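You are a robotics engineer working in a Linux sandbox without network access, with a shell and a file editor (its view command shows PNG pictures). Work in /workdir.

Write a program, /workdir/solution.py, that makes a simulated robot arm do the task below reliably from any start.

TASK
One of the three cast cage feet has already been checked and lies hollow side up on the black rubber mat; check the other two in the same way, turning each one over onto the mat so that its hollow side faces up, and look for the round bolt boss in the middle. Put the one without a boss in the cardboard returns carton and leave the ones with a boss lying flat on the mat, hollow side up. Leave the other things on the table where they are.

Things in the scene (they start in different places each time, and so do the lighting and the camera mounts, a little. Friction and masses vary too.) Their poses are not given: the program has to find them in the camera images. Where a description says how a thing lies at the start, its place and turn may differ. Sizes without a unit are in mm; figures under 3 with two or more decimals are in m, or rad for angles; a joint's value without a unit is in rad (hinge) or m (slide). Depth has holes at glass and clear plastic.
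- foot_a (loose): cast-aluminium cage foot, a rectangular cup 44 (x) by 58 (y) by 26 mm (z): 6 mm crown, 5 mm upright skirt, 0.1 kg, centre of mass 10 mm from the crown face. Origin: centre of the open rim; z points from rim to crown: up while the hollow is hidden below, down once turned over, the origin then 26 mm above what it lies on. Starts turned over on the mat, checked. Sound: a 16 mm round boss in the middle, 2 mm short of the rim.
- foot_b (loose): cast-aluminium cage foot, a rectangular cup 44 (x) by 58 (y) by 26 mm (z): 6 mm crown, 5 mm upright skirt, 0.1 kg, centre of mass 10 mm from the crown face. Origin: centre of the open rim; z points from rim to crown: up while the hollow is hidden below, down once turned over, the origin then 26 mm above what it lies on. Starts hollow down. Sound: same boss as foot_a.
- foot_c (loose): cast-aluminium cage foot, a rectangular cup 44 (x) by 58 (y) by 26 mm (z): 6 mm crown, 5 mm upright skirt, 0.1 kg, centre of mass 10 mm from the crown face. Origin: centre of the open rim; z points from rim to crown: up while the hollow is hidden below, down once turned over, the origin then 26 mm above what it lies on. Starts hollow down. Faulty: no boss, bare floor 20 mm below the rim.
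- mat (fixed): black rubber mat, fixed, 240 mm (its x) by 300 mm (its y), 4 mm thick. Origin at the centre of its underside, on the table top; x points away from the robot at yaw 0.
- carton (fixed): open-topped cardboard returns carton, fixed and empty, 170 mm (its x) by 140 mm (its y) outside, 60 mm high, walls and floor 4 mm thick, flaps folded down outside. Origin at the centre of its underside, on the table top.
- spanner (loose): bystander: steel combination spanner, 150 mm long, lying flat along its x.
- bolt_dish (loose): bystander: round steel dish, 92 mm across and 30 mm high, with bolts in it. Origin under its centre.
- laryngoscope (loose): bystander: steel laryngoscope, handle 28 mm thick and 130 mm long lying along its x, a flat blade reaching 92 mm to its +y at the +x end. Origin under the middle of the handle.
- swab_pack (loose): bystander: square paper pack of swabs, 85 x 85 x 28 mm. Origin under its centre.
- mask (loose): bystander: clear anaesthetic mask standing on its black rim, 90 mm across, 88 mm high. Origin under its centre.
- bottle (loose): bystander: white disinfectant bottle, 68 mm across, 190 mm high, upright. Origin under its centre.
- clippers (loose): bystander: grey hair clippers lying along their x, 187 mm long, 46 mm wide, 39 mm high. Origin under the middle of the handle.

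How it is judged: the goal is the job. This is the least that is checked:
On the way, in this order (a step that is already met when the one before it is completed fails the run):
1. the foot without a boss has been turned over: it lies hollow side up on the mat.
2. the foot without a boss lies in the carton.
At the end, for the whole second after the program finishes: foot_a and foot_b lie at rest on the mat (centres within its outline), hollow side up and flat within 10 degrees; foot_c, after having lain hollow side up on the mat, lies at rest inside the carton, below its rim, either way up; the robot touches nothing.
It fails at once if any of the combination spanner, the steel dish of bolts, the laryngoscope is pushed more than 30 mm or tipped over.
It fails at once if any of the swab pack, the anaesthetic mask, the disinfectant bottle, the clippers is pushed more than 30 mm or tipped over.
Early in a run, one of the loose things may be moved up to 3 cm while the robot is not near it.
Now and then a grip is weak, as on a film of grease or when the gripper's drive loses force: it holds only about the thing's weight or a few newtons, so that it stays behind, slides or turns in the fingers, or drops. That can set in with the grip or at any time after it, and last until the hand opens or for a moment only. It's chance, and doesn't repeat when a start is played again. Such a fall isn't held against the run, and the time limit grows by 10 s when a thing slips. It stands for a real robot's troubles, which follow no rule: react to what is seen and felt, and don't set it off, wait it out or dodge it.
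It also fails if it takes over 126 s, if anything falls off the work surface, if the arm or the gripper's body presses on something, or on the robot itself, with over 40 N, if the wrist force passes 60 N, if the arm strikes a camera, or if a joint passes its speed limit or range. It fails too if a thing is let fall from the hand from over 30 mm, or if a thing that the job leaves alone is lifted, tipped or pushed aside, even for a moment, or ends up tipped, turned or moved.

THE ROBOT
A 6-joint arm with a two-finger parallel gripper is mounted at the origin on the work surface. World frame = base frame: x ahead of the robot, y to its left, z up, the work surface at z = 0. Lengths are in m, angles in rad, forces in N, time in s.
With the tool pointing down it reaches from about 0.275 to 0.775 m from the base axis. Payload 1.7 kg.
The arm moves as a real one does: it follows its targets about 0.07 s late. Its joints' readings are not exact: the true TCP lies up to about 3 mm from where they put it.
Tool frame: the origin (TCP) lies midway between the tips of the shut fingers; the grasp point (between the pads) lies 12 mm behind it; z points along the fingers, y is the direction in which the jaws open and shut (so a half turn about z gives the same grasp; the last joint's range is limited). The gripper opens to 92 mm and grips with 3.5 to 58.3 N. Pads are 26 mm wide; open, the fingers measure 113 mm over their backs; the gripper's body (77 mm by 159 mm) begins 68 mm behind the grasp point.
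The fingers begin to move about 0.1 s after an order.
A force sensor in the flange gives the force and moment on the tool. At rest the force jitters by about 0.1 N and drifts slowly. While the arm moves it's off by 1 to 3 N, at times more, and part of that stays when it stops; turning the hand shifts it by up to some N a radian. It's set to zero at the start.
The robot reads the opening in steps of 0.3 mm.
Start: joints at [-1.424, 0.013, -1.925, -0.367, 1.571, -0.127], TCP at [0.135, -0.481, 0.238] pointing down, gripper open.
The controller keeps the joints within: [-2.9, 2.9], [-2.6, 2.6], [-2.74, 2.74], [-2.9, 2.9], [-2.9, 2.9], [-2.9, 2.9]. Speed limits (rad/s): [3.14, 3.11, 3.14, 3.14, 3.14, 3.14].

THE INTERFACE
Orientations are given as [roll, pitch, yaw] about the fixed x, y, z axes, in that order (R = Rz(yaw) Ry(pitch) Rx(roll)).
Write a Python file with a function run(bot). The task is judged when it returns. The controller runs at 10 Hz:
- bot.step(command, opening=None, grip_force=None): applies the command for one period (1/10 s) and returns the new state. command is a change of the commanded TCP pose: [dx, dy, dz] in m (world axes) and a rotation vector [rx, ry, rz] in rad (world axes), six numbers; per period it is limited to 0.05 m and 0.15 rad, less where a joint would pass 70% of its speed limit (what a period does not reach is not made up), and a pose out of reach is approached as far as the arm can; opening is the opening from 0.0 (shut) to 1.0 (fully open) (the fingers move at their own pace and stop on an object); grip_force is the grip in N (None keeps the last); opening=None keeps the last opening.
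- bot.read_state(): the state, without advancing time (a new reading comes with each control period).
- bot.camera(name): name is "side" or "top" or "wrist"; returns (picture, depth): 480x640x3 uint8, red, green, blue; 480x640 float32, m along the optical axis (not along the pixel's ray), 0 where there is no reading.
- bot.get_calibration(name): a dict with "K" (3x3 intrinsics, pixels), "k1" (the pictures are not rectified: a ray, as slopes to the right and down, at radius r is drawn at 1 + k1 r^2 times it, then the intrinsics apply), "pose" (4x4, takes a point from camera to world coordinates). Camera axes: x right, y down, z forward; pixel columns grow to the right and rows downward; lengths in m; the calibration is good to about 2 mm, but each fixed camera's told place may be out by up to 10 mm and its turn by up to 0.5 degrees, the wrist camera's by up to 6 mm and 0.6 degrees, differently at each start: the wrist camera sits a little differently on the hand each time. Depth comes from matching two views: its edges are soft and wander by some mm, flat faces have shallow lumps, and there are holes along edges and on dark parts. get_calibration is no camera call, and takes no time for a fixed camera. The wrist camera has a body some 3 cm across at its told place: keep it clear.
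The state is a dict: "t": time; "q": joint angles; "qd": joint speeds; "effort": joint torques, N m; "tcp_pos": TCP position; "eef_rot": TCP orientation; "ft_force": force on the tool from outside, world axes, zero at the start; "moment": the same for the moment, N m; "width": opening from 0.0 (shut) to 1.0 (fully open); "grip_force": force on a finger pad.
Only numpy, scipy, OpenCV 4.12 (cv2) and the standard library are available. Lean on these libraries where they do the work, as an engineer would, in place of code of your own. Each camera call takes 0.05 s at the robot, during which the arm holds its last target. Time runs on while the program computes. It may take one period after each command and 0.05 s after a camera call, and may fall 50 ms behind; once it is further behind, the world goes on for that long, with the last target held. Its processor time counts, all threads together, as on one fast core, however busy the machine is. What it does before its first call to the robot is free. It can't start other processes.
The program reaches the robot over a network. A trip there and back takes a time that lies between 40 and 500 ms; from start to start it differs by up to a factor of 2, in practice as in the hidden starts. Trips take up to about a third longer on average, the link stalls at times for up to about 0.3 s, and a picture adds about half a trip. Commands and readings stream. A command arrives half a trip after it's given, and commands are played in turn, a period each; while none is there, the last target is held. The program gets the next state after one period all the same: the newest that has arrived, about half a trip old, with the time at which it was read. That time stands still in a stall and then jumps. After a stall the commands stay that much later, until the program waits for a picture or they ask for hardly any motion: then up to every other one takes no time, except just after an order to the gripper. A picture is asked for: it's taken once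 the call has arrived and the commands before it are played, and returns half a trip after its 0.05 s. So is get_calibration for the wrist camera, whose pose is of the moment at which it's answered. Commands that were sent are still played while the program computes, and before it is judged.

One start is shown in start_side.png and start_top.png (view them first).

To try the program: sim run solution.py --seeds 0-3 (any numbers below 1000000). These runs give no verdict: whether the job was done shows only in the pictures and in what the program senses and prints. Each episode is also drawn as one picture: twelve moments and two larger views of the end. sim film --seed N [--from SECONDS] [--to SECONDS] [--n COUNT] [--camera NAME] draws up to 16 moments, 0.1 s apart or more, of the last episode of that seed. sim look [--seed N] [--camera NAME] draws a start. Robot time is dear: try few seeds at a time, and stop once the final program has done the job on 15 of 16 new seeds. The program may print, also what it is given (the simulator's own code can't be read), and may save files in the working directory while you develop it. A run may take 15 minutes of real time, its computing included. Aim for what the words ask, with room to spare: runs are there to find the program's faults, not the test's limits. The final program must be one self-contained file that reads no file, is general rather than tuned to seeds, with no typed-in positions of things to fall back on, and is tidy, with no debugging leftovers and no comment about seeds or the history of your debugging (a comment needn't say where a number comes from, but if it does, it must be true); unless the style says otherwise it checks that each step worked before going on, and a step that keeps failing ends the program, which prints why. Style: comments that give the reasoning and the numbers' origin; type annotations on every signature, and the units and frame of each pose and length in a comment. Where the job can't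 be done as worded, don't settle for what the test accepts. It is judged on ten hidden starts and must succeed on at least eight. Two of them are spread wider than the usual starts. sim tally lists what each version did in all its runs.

View /workdir/start_side.png

View /workdir/start_top.png

```bash
cd /workdir; ls -la; sim --help; sim run --help; sim look --help; sim film --help; nproc; python3 -V
```

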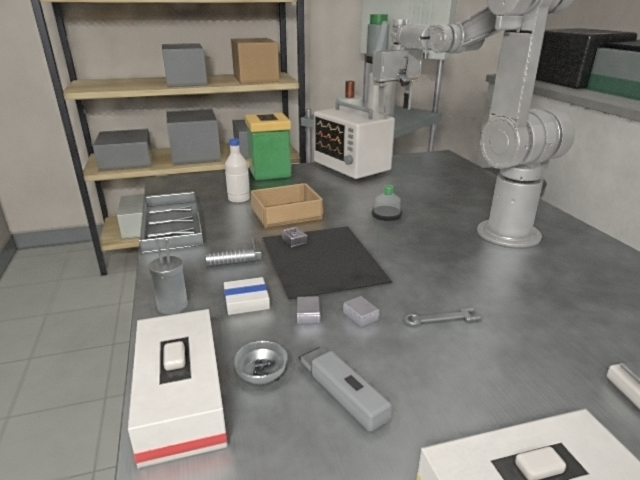

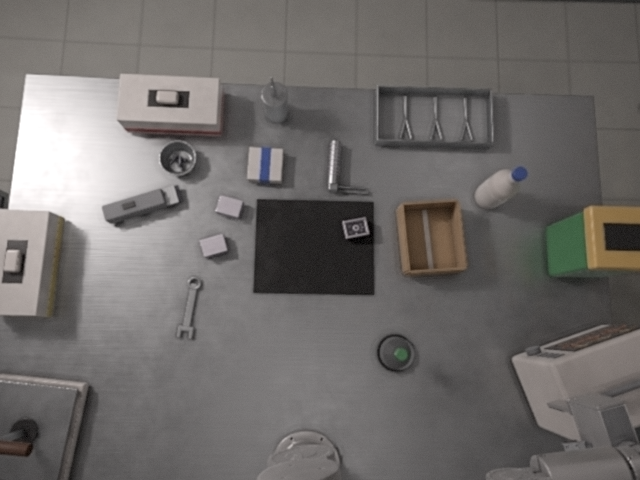

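```text
total 740
drwxr-xr-x  3 agent agent   4096 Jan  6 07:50 .
drwxr-xr-x 23 root  root    4096 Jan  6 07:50 ..
drwxr-xr-x  2 agent agent   4096 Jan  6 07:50 pics
-rw-r--r--  1 agent agent 381691 Jan  1  1970 start_side.png
-rw-r--r--  1 agent agent 358575 Jan  1  1970 start_top.png
usage: sim [-h] {run,look,film,tally} ...

positional arguments:
  {run,look,film,tally}

options:
  -h, --help            show this help message and exit
usage: sim run [-h] [--seeds SEEDS] [--film] program

positional arguments:
  program

options:
  -h, --help     show this help message and exit
  --seeds SEEDS
  --film
usage: sim look [-h] [--seed SEED] [--camera CAMERA]

options:
  -h, --help       show this help message and exit
  --seed SEED
  --camera CAMERA
usage: sim film [-h] [--seed SEED] [--from START] [--to STOP] [--n N]
                [--camera CAMERA]

options:
  -h, --help       show this help message and exit
  --seed SEED
  --from START
  --to STOP
  --n N
  --camera CAMERA
4
Python 3.13.15
```

```bash
cd /workdir; for s in 0 1 2 3 4 5 6 7; do sim look --seed $s --camera top; done; sim look --seed 0 --camera wrist; ls pics; sim tally; python3 -c "import cv2,scipy,numpy;print(cv2.__version__,scipy.__version__,numpy.__version__)"; python3 -c "import matplotlib"
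```

```text
picture: /workdir/pics/look_1.png
picture: /workdir/pics/look_2.png
picture: /workdir/pics/look_3.png
picture: /workdir/pics/look_4.png
picture: /workdir/pics/look_5.png
picture: /workdir/pics/look_6.png
picture: /workdir/pics/look_7.png
picture: /workdir/pics/look_8.png
picture: /workdir/pics/look_9.png
look_1.png
look_2.png
look_3.png
look_4.png
look_5.png
look_6.png
look_7.png
look_8.png
look_9.png
no runs yet
4.12.0 1.16.1 2.3.5
Traceback (most recent call last):
  File "<string>", line 1, in <module>
    import matplotlib
ModuleNotFoundError: No module named 'matplotlib'
```

```bash
cd /workdir; python3 -c "
import cv2,numpy as np
I=[cv2.imread(f'pics/look_{i}.png') for i in range(1,10)]
print([i.shape for i in I])
cv2.imwrite('m.png',np.vstack([np.hstack(I[k:k+3]) for k in (0,3,6)]))"
```

View /workdir/m.png

```text
[(480, 640, 3), (480, 640, 3), (480, 640, 3), (480, 640, 3), (480, 640, 3), (480, 640, 3), (480, 640, 3), (480, 640, 3), (480, 640, 3)]
```

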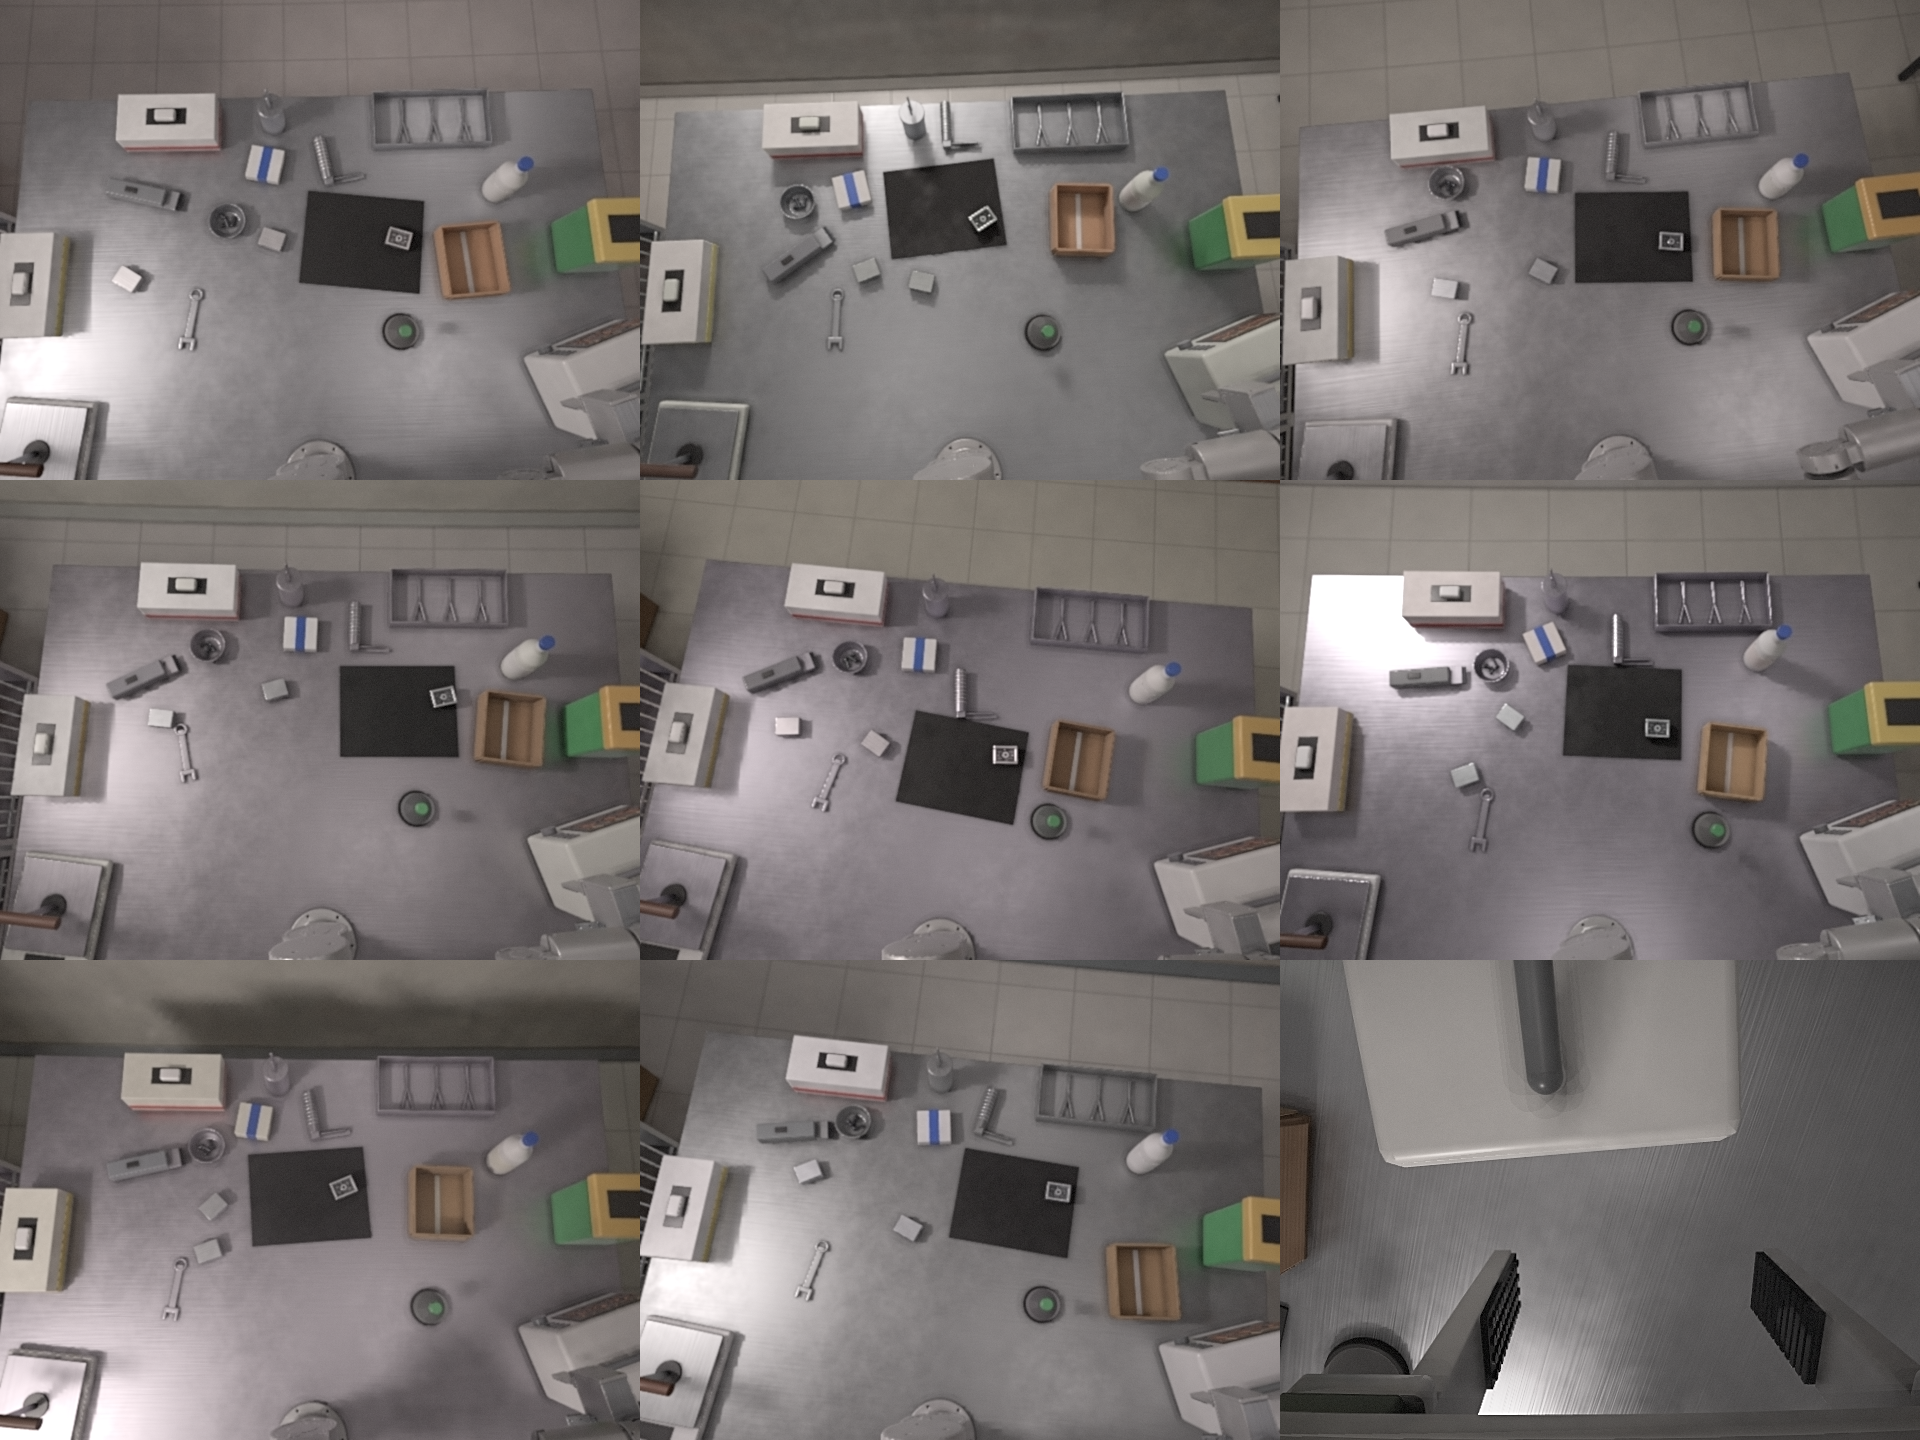

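```bash
cd /workdir; mkdir -p d; cat > ex1.py <<'E'
import numpy as np, pickle, time
from scipy.spatial.transform import Rotation as Ro
def run(bot):
    L=[];P=[]
    s=bot.read_state(); print(s)
    def pic(n):
        t0=bot.read_state()['t']
        im,d=bot.camera(n); c=bot.get_calibration(n); P.append((n,im,d,c,bot.read_state())); print(n,t0,bot.read_state()['t'])
    for n in ('top','side','wrist'): pic(n); print(P[-1][3])
    cur=[np.array(s['tcp_pos']),Ro.from_euler('xyz',s['eef_rot'])]
    def go(p,R,n,op=None,hold=6):
        dp=(np.array(p)-cur[0]); dr=(R*cur[1].inv()).as_rotvec()
        u=np.diff((1-np.cos(np.linspace(0,np.pi,n+1)))/2)
        for k in list(u)+[0]*hold: L.append((np.r_[dp*k,dr*k],op,bot.step(np.r_[dp*k,dr*k],op)))
        cur[0]=np.array(p);cur[1]=R
        print(p,L[-1][2]['tcp_pos'],L[-1][2]['q'],L[-1][2]['ft_force'])
    R0=cur[1]; Z=lambda a:Ro.from_euler('z',a)
    go([0.135,-0.45,0.33],R0,8,hold=0)
    go([0.40,-0.2,0.33],Z(0.7)*R0,15,hold=0)
    R1=Z(1.3)*R0
    go([0.45,0,0.25],R1,15); pic('wrist');pic('side')
    go([0.45,0,0.15],R1,10); pic('wrist')
    go([0.45,0.25,0.15],R1,15); pic('wrist')
    go([0.45,0.25,0.15],Z(1.2)*R1,15); pic('wrist')
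    go([0.5,0.0,0.15],R1,20,0.0); pic('wrist')
    go([0.5,0.0,0.15],Ro.from_euler('y',0.78)*R1,15,1.0); pic('wrist');pic('side')
    go([0.5,0.0,0.15],Ro.from_euler('y',-0.78)*R1,25,0.5); pic('wrist');pic('side')
    go([0.5,0.0,0.15],Ro.from_euler('x',0.78)*R1,20); pic('side')
    go([0.5,0.0,0.15],Ro.from_euler('x',-0.78)*R1,25); pic('side');pic('top')
    pickle.dump((L,P),open('d/ex1.pkl','wb'))
E
sim run ex1.py --seeds 0
```

```text
seed 0: ran (38.11 s, 0.11 s of it while the program computed)
  peaks (forces smoothed over 0.04 s; joint_speed as a share of its limit): {'wrist_N': 2.14, 'joint_speed': 0.65}
  printed:
    {'t': 0.0, 'q': array([-1.42380905,  0.01328946, -1.92599801, -0.36719888,  1.57080061,
           -0.12682364]), 'qd': array([ 1.21231945e-03, -7.27323560e-04, -3.34024913e-03, -1.58958652e-03,
           -1.93315426e-03, -6.68993689e-05]), 'effort': array([ 2.56571268e-02, -1.72135564e+01,  1.30873759e+01, -3.19806221e+00,
           -8.69661105e-03,  1.24855008e-02]), 'tcp_pos': array([ 0.13516124, -0.48111091,  0.23796222]), 'eef_rot': array([-3.14142495e+00,  1.28133711e-03, -1.29698531e+00]), 'ft_force': array([0., 0., 0.]), 'moment': array([-5.87876022e-05, -8.27160344e-04,  5.00357894e-04]), 'grip_force': 0.0, 'width': 0.9996519469219055}
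    top 0.0 0.4
    {'K': array([[472.31700487,   0.        , 318.35919417],
           [  0.        , 472.31700487, 244.46747423],
           [  0.        ,   0.        ,   1.        ]]), 'k1': 0.037963631159793426, 'pose': array([[-0.02926409, -0.97988936,  0.19738404,  0.31186079],
           [-0.99956859,  0.02918155, -0.00332742, -0.00682249],
           [-0.00249947, -0.19739626, -0.98032059,  1.17167094],
           [ 0.        ,  0.        ,  0.        ,  1.        ]])}
    side 0.4 1.025
    {'K': array([[477.66817004,   0.        , 313.7646758 ],
           [  0.        , 477.66817004, 243.58043617],
           [  0.        ,   0.        ,   1.        ]]), 'k1': 0.03615049784084517, 'pose': array([[-0.97025815,  0.08921943, -0.22503115,  0.79558061],
           [ 0.24110247,  0.43931016, -0.86537633,  0.98146415],
           [ 0.02165009, -0.893894  , -0.44775528,  0.55846931],
           [ 0.        ,  0.        ,  0.        ,  1.        ]])}
    wrist 1.025 1.9833
    {'K': array([[440.36100916,   0.        , 315.77759108],
           [  0.        , 440.36100916, 240.22555189],
           [  0.        ,   0.        ,   1.        ]]), 'k1': -0.04588790776301196, 'pose': array([[-0.96280755, -0.26153206, -0.06784254,  0.16803284],
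           [-0.27018599,  0.93095348,  0.24561179, -0.54482914],
           [-0.00107711,  0.25480698, -0.96699133,  0.40100075],
           [ 0.        ,  0.        ,  0.        ,  1.        ]])}
    [0.135, -0.45, 0.33] [ 0.13367274 -0.46580592  0.28334824] [-1.42220587 -0.0786264  -1.86289456 -0.21128111  1.57079574 -0.12331864] [ 0.26106361  0.49771004 -0.87588648]
    [0.4, -0.2, 0.33] [ 0.32004549 -0.27295319  0.3308873 ] [-0.85706571 -0.31283264 -1.89996573 -0.01707343  1.57079298 -0.05299461] [-4.78531437 -1.47488456  0.32804769]
    [0.45, 0, 0.25] [ 4.49994340e-01 -9.24270528e-05  2.50652111e-01] [-0.14120554 -0.16631201 -2.04902031 -0.31211046  1.57079292 -0.14437583] [-9.94806901 -4.58631915  0.25568954]
    wrist 6.35 7.4333
    side 7.4333 8.075
    [0.45, 0, 0.15] [ 4.49441842e-01 -9.04437299e-06  1.49326001e-01] [-0.1412043   0.01854039 -2.24917928 -0.6940928   1.57081186 -0.14450899] [-9.86009361 -5.08837621  0.79466076]
    wrist 9.6 10.575
    [0.45, 0.25, 0.15] [0.45021557 0.24993211 0.15075635] [ 0.38365244  0.20768475 -2.02944015 -0.66706321  1.57080895  0.38047398] [-10.21085299  -5.03643509   0.15663914]
    wrist 12.75 13.6833
    [0.45, 0.25, 0.15] [0.4501343  0.24989613 0.15068289] [ 0.38365149  0.20767394 -2.02942337 -0.66662967  1.57079796 -0.81908406] [ -8.21135035 -14.89268191  -0.21355504]
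    wrist 15.8 16.7833
    [0.5, 0.0, 0.15] [ 4.99877187e-01 -2.87860739e-04  1.50531898e-01] [-0.12742995  0.16574417 -2.08179651 -0.67685237  1.57080321 -0.13021918] [-10.41202723  -4.5562807   -0.17509756]
    wrist 19.3667 20.4167
    [0.5, 0.0, 0.15] [ 0.50032339 -0.00138569  0.14986176] [-0.09904225  0.70171905 -1.03459191  0.61279857  1.50312845 -0.07196519] [-8.34783461 -4.9534056   5.50068296]
    wrist 22.55 23.5667
    side 23.5667 24.0583
    [0.5, 0.0, 0.15] [0.49971027 0.00129118 0.15131115] [-0.18315694  0.78068853 -2.45276853 -2.43402008  1.70081782 -0.13672051] [-6.55220025 -4.64841361 -5.83706124]
    wrist 27.2917 28.3
    side 28.3 29.0333
    [0.5, 0.0, 0.15] [ 5.00136034e-01 -4.56203233e-04  1.51065577e-01] [-0.42686284  0.25211416 -1.92864727 -0.22332942  2.26554587 -0.57096528] [-10.22461994  -5.19748969   2.95696256]
    side 31.6583 32.2167
    [0.5, 0.0, 0.15] [ 4.99987318e-01 -4.75413322e-04  1.50770157e-01] [ 0.18335027  0.30825455 -2.01796995 -0.57741381  0.80745177  0.25283075] [-10.68243559  -6.61155491  -2.31645485]
    side 35.3083 35.9833
    top 35.9833 36.45
seed 0 drawn, picture: /workdir/pics/film_1_0.png
1 run
```

```bash
cd /workdir; cat > an1.py <<'E'
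import pickle,numpy as np,cv2
from scipy.spatial.transform import Rotation as Ro
from scipy.optimize import least_squares
np.set_printoptions(precision=4,suppress=True,linewidth=150)
L,P=pickle.load(open('d/ex1.pkl','rb'))
Q=np.array([l[2]['q'] for l in L]);X=np.array([l[2]['tcp_pos'] for l in L]);R=Ro.from_euler('xyz',[l[2]['eef_rot'] for l in L])
# product of exponentials
def fk(p,q):
    T=np.eye(4)
    for i in range(6):
        w=p[6*i:6*i+3];w=w/np.linalg.norm(w);c=p[6*i+3:6*i+6]
        A=np.eye(4);A[:3,:3]=Ro.from_rotvec(w*q[i]).as_matrix();A[:3,3]=c-A[:3,:3]@c;T=T@A
    A=np.eye(4);A[:3,:3]=Ro.from_rotvec(p[36:39]).as_matrix();A[:3,3]=p[39:42]
    return T@A
def res(p):
    r=[]
    for k in range(0,len(Q),3):
        T=fk(p,Q[k]);r+=list(T[:3,3]-X[k])+list(0.3*(Ro.from_matrix(T[:3,:3])*R[k].inv()).as_rotvec())
    return np.r_[r,1e-5*(p-p0)]
best=None
for s5 in (1,-1):
  for s6 in (1,-1):
    p0=np.r_[0,0,1,0,0,0, 0,1,0,0,0,.25, 0,-1,0,0,0,.6, 0,1,0,0,0,.9, 0,0,s5,0,0,1., 0,s6,0,0,0,1., 1.2,1.2,1.2,0,.2,1.]
    o=least_squares(res,p0,max_nfev=40);print(o.cost)
    if best is None or o.cost<best.cost:best=o
p=best.x;print(p[:36].reshape(6,6));print(Ro.from_rotvec(p[36:39]).as_matrix(),p[39:],np.abs(best.fun).max())
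for n,im,d,c,s in P:
    if n=='wrist':
        T=np.eye(4);T[:3,:3]=Ro.from_euler('xyz',s['eef_rot']).as_matrix();T[:3,3]=s['tcp_pos']
        print((np.linalg.inv(T)@c['pose'])[:3].ravel())
for l in L[:45]:print(round(l[2]['t'],3),l[0][:3],l[2]['tcp_pos'])
print([ (round(l[2]['t'],2),round(l[2]['width'],2)) for l in L if l[1] is not None][:60])
W=[p for p in P if p[0]=='wrist']
def col(d,a,b): 
    v=cv2.applyColorMap(np.uint8(np.clip((d-a)/(b-a),0,1)*255),cv2.COLORMAP_TURBO);v[d==0]=0;return v
def height(p):
    n,im,d,c,s=p;K=c['K'];v,u=np.mgrid[:480,:640]
    r=cv2.undistortPoints(np.float32(np.c_[u.ravel(),v.ravel()])[:,None],K,np.array([c['k1'],0,0,0]))[:,0]
    x=np.c_[r,np.ones(len(r))]*d.reshape(-1,1);z=(x@c['pose'][:3,:3].T+c['pose'][:3,3])[:,2].reshape(480,640);z[d==0]=0;return z
cv2.imwrite('m.png',np.vstack([np.hstack([p[1][...,::-1] for p in G]) if k==0 else np.hstack([col(height(p),-.01,.05) for p in G]) for G in (W[1:4],[W[4],W[5],P[0]]) for k in (0,1)]))
S=[p for p in P if p[0]=='side']
cv2.imwrite('m2.png',np.vstack([np.hstack([p[1][...,::-1] for p in G]) for G in (S[1:4],[S[4],S[5],P[-1]])]))
E
python3 an1.py
```

View /workdir/m.png

View /workdir/m2.png

```text
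3.4892636541162326e-10
2.9774532590887544e-10
7.167067887506618e-10
4.4471481742857214e-10
[[-0.      0.      1.      0.     -0.     -0.    ]
 [ 0.      1.     -0.     -0.      0.      0.2596]
 [-0.     -1.      0.     -0.     -0.      0.5752]
 [ 0.      1.     -0.     -0.     -0.      0.8887]
 [ 0.      0.      1.     -0.      0.0632  1.    ]
 [-0.     -1.      0.     -0.     -0.      1.0881]]
[[ 0. -1. -0.]
 [ 0.  0. -1.]
 [ 1.  0.  0.]] [-0.     -0.1608  1.0881] 2.4091995699952204e-05
[-0.0002 -0.9673 -0.2535  0.07    1.      0.     -0.0009 -0.0144  0.0009 -0.2535  0.9673 -0.1631]
[-0.0002 -0.9673 -0.2536  0.07    1.      0.     -0.0009 -0.0144  0.0009 -0.2536  0.9673 -0.1631]
[-0.0002 -0.9673 -0.2535  0.07    1.      0.     -0.0009 -0.0144  0.0009 -0.2535  0.9673 -0.1632]
[-0.0002 -0.9673 -0.2535  0.07    1.      0.     -0.0009 -0.0144  0.0009 -0.2535  0.9673 -0.1632]
[-0.0002 -0.9673 -0.2536  0.07    1.      0.0001 -0.0009 -0.0144  0.0009 -0.2536  0.9673 -0.1631]
[-0.0002 -0.9673 -0.2535  0.07    1.      0.     -0.0009 -0.0144  0.0009 -0.2535  0.9673 -0.1631]
[-0.0002 -0.9673 -0.2536  0.07    1.      0.     -0.0009 -0.0144  0.0009 -0.2536  0.9673 -0.1631]
[-0.0002 -0.9673 -0.2536  0.07    1.      0.     -0.0009 -0.0144  0.0009 -0.2536  0.9673 -0.1631]
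2.092 [-0.      0.0012  0.0035] [ 0.1352 -0.4811  0.2379]
2.158 [-0.      0.0034  0.01  ] [ 0.1352 -0.4811  0.238 ]
2.258 [-0.      0.005   0.0149] [ 0.1352 -0.4811  0.2379]
2.342 [-0.      0.006   0.0176] [ 0.1352 -0.4811  0.238 ]
2.475 [-0.      0.006   0.0176] [ 0.1349 -0.4795  0.2391]
2.55 [-0.      0.005   0.0149] [ 0.1346 -0.4771  0.2442]
2.633 [-0.      0.0034  0.01  ] [ 0.1341 -0.4741  0.2554]
2.792 [-0.      0.0012  0.0035] [ 0.1337 -0.4658  0.2833]
2.833 [0.0029 0.0027 0.    ] [ 0.1337 -0.4634  0.2911]
2.933 [0.0086 0.0081 0.    ] [ 0.1337 -0.4581  0.3087]
3.033 [0.0139 0.0131 0.    ] [ 0.1338 -0.4539  0.3225]
3.167 [0.0185 0.0175 0.    ] [ 0.134  -0.4512  0.3311]
3.292 [0.0224 0.0211 0.    ] [ 0.1369 -0.4489  0.3315]
3.4 [0.0253 0.0239 0.    ] [ 0.1394 -0.4467  0.3311]
3.492 [0.0271 0.0256 0.    ] [ 0.1475 -0.4389  0.33  ]
3.533 [0.0277 0.0261 0.    ] [ 0.153  -0.4336  0.3298]
3.667 [0.0271 0.0256 0.    ] [ 0.1757 -0.412   0.3303]
3.792 [0.0253 0.0239 0.    ] [ 0.2035 -0.3858  0.3306]
3.892 [0.0224 0.0211 0.    ] [ 0.2289 -0.3617  0.3307]
3.967 [0.0185 0.0175 0.    ] [ 0.2491 -0.3425  0.331 ]
4.092 [0.0139 0.0131 0.    ] [ 0.2836 -0.3099  0.3312]
4.167 [0.0086 0.0081 0.    ] [ 0.3036 -0.2903  0.3312]
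4.233 [0.0029 0.0027 0.    ] [ 0.32   -0.273   0.3309]
4.383 [ 0.0005  0.0022 -0.0009] [ 0.3541 -0.2396  0.3307]
4.433 [ 0.0016  0.0065 -0.0026] [ 0.3639 -0.2305  0.3306]
4.533 [ 0.0026  0.0105 -0.0042] [ 0.3801 -0.2152  0.3304]
4.667 [ 0.0035  0.014  -0.0056] [ 0.3941 -0.2021  0.3303]
4.775 [ 0.0042  0.0169 -0.0068] [ 0.3988 -0.199   0.3304]
4.867 [ 0.0048  0.0191 -0.0076] [ 0.4002 -0.1981  0.3306]
4.967 [ 0.0051  0.0204 -0.0082] [ 0.4024 -0.1936  0.3285]
5.008 [ 0.0052  0.0209 -0.0084] [ 0.4033 -0.1899  0.3261]
5.108 [ 0.0051  0.0204 -0.0082] [ 0.4058 -0.178   0.3201]
5.242 [ 0.0048  0.0191 -0.0076] [ 0.4109 -0.1573  0.3126]
5.325 [ 0.0042  0.0169 -0.0068] [ 0.4146 -0.1422  0.3067]
5.475 [ 0.0035  0.014  -0.0056] [ 0.4219 -0.1121  0.295 ]
5.508 [ 0.0026  0.0105 -0.0042] [ 0.4236 -0.1051  0.2927]
5.6 [ 0.0016  0.0065 -0.0026] [ 0.4283 -0.086   0.2868]
5.775 [ 0.0005  0.0022 -0.0009] [ 0.4368 -0.0514  0.2731]
5.892 [ 0.  0. -0.] [ 0.4416 -0.0316  0.265 ]
5.925 [ 0.  0. -0.] [ 0.4429 -0.0267  0.263 ]
6.025 [ 0.  0. -0.] [ 0.446  -0.0142  0.2578]
6.183 [ 0.  0. -0.] [ 0.4492 -0.0023  0.252 ]
6.283 [ 0.  0. -0.] [ 0.4499 -0.0002  0.2507]
6.35 [ 0.  0. -0.] [ 0.45   -0.0001  0.2507]
8.175 [ 0.      0.     -0.0024] [ 0.45   -0.0001  0.2504]
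[(16.88, 1.0), (16.95, 1.0), (17.03, 1.0), (17.18, 1.0), (17.29, 0.94), (17.35, 0.8), (17.42, 0.62), (17.57, 0.16), (17.68, 0.02), (17.75, 0.01), (17.82, 0.01), (17.96, 0.01), (18.07, 0.01), (18.18, 0.01), (18.27, 0.01), (18.38, 0.01), (18.43, 0.01), (18.53, 0.01), (18.68, 0.01), (18.78, 0.01), (18.88, 0.01), (18.97, 0.01), (19.02, 0.01), (19.18, 0.01), (19.27, 0.01), (19.37, 0.01), (20.57, 0.01), (20.68, 0.01), (20.74, 0.01), (20.84, 0.01), (20.98, 0.05), (21.08, 0.32), (21.12, 0.41), (21.18, 0.61), (21.38, 0.98), (21.45, 1.0), (21.56, 1.0), (21.68, 1.0), (21.77, 1.0), (21.88, 1.0), (21.96, 1.0), (22.06, 1.0), (22.12, 1.0), (22.15, 1.0), (22.29, 1.0), (22.46, 1.0), (22.55, 1.0), (24.27, 1.0), (24.43, 1.0), (24.49, 1.0), (24.59, 1.0), (24.72, 0.95), (24.82, 0.71), (24.91, 0.53), (25.01, 0.5), (25.06, 0.5), (25.18, 0.5), (25.27, 0.5), (25.4, 0.5), (25.52, 0.5)]
```

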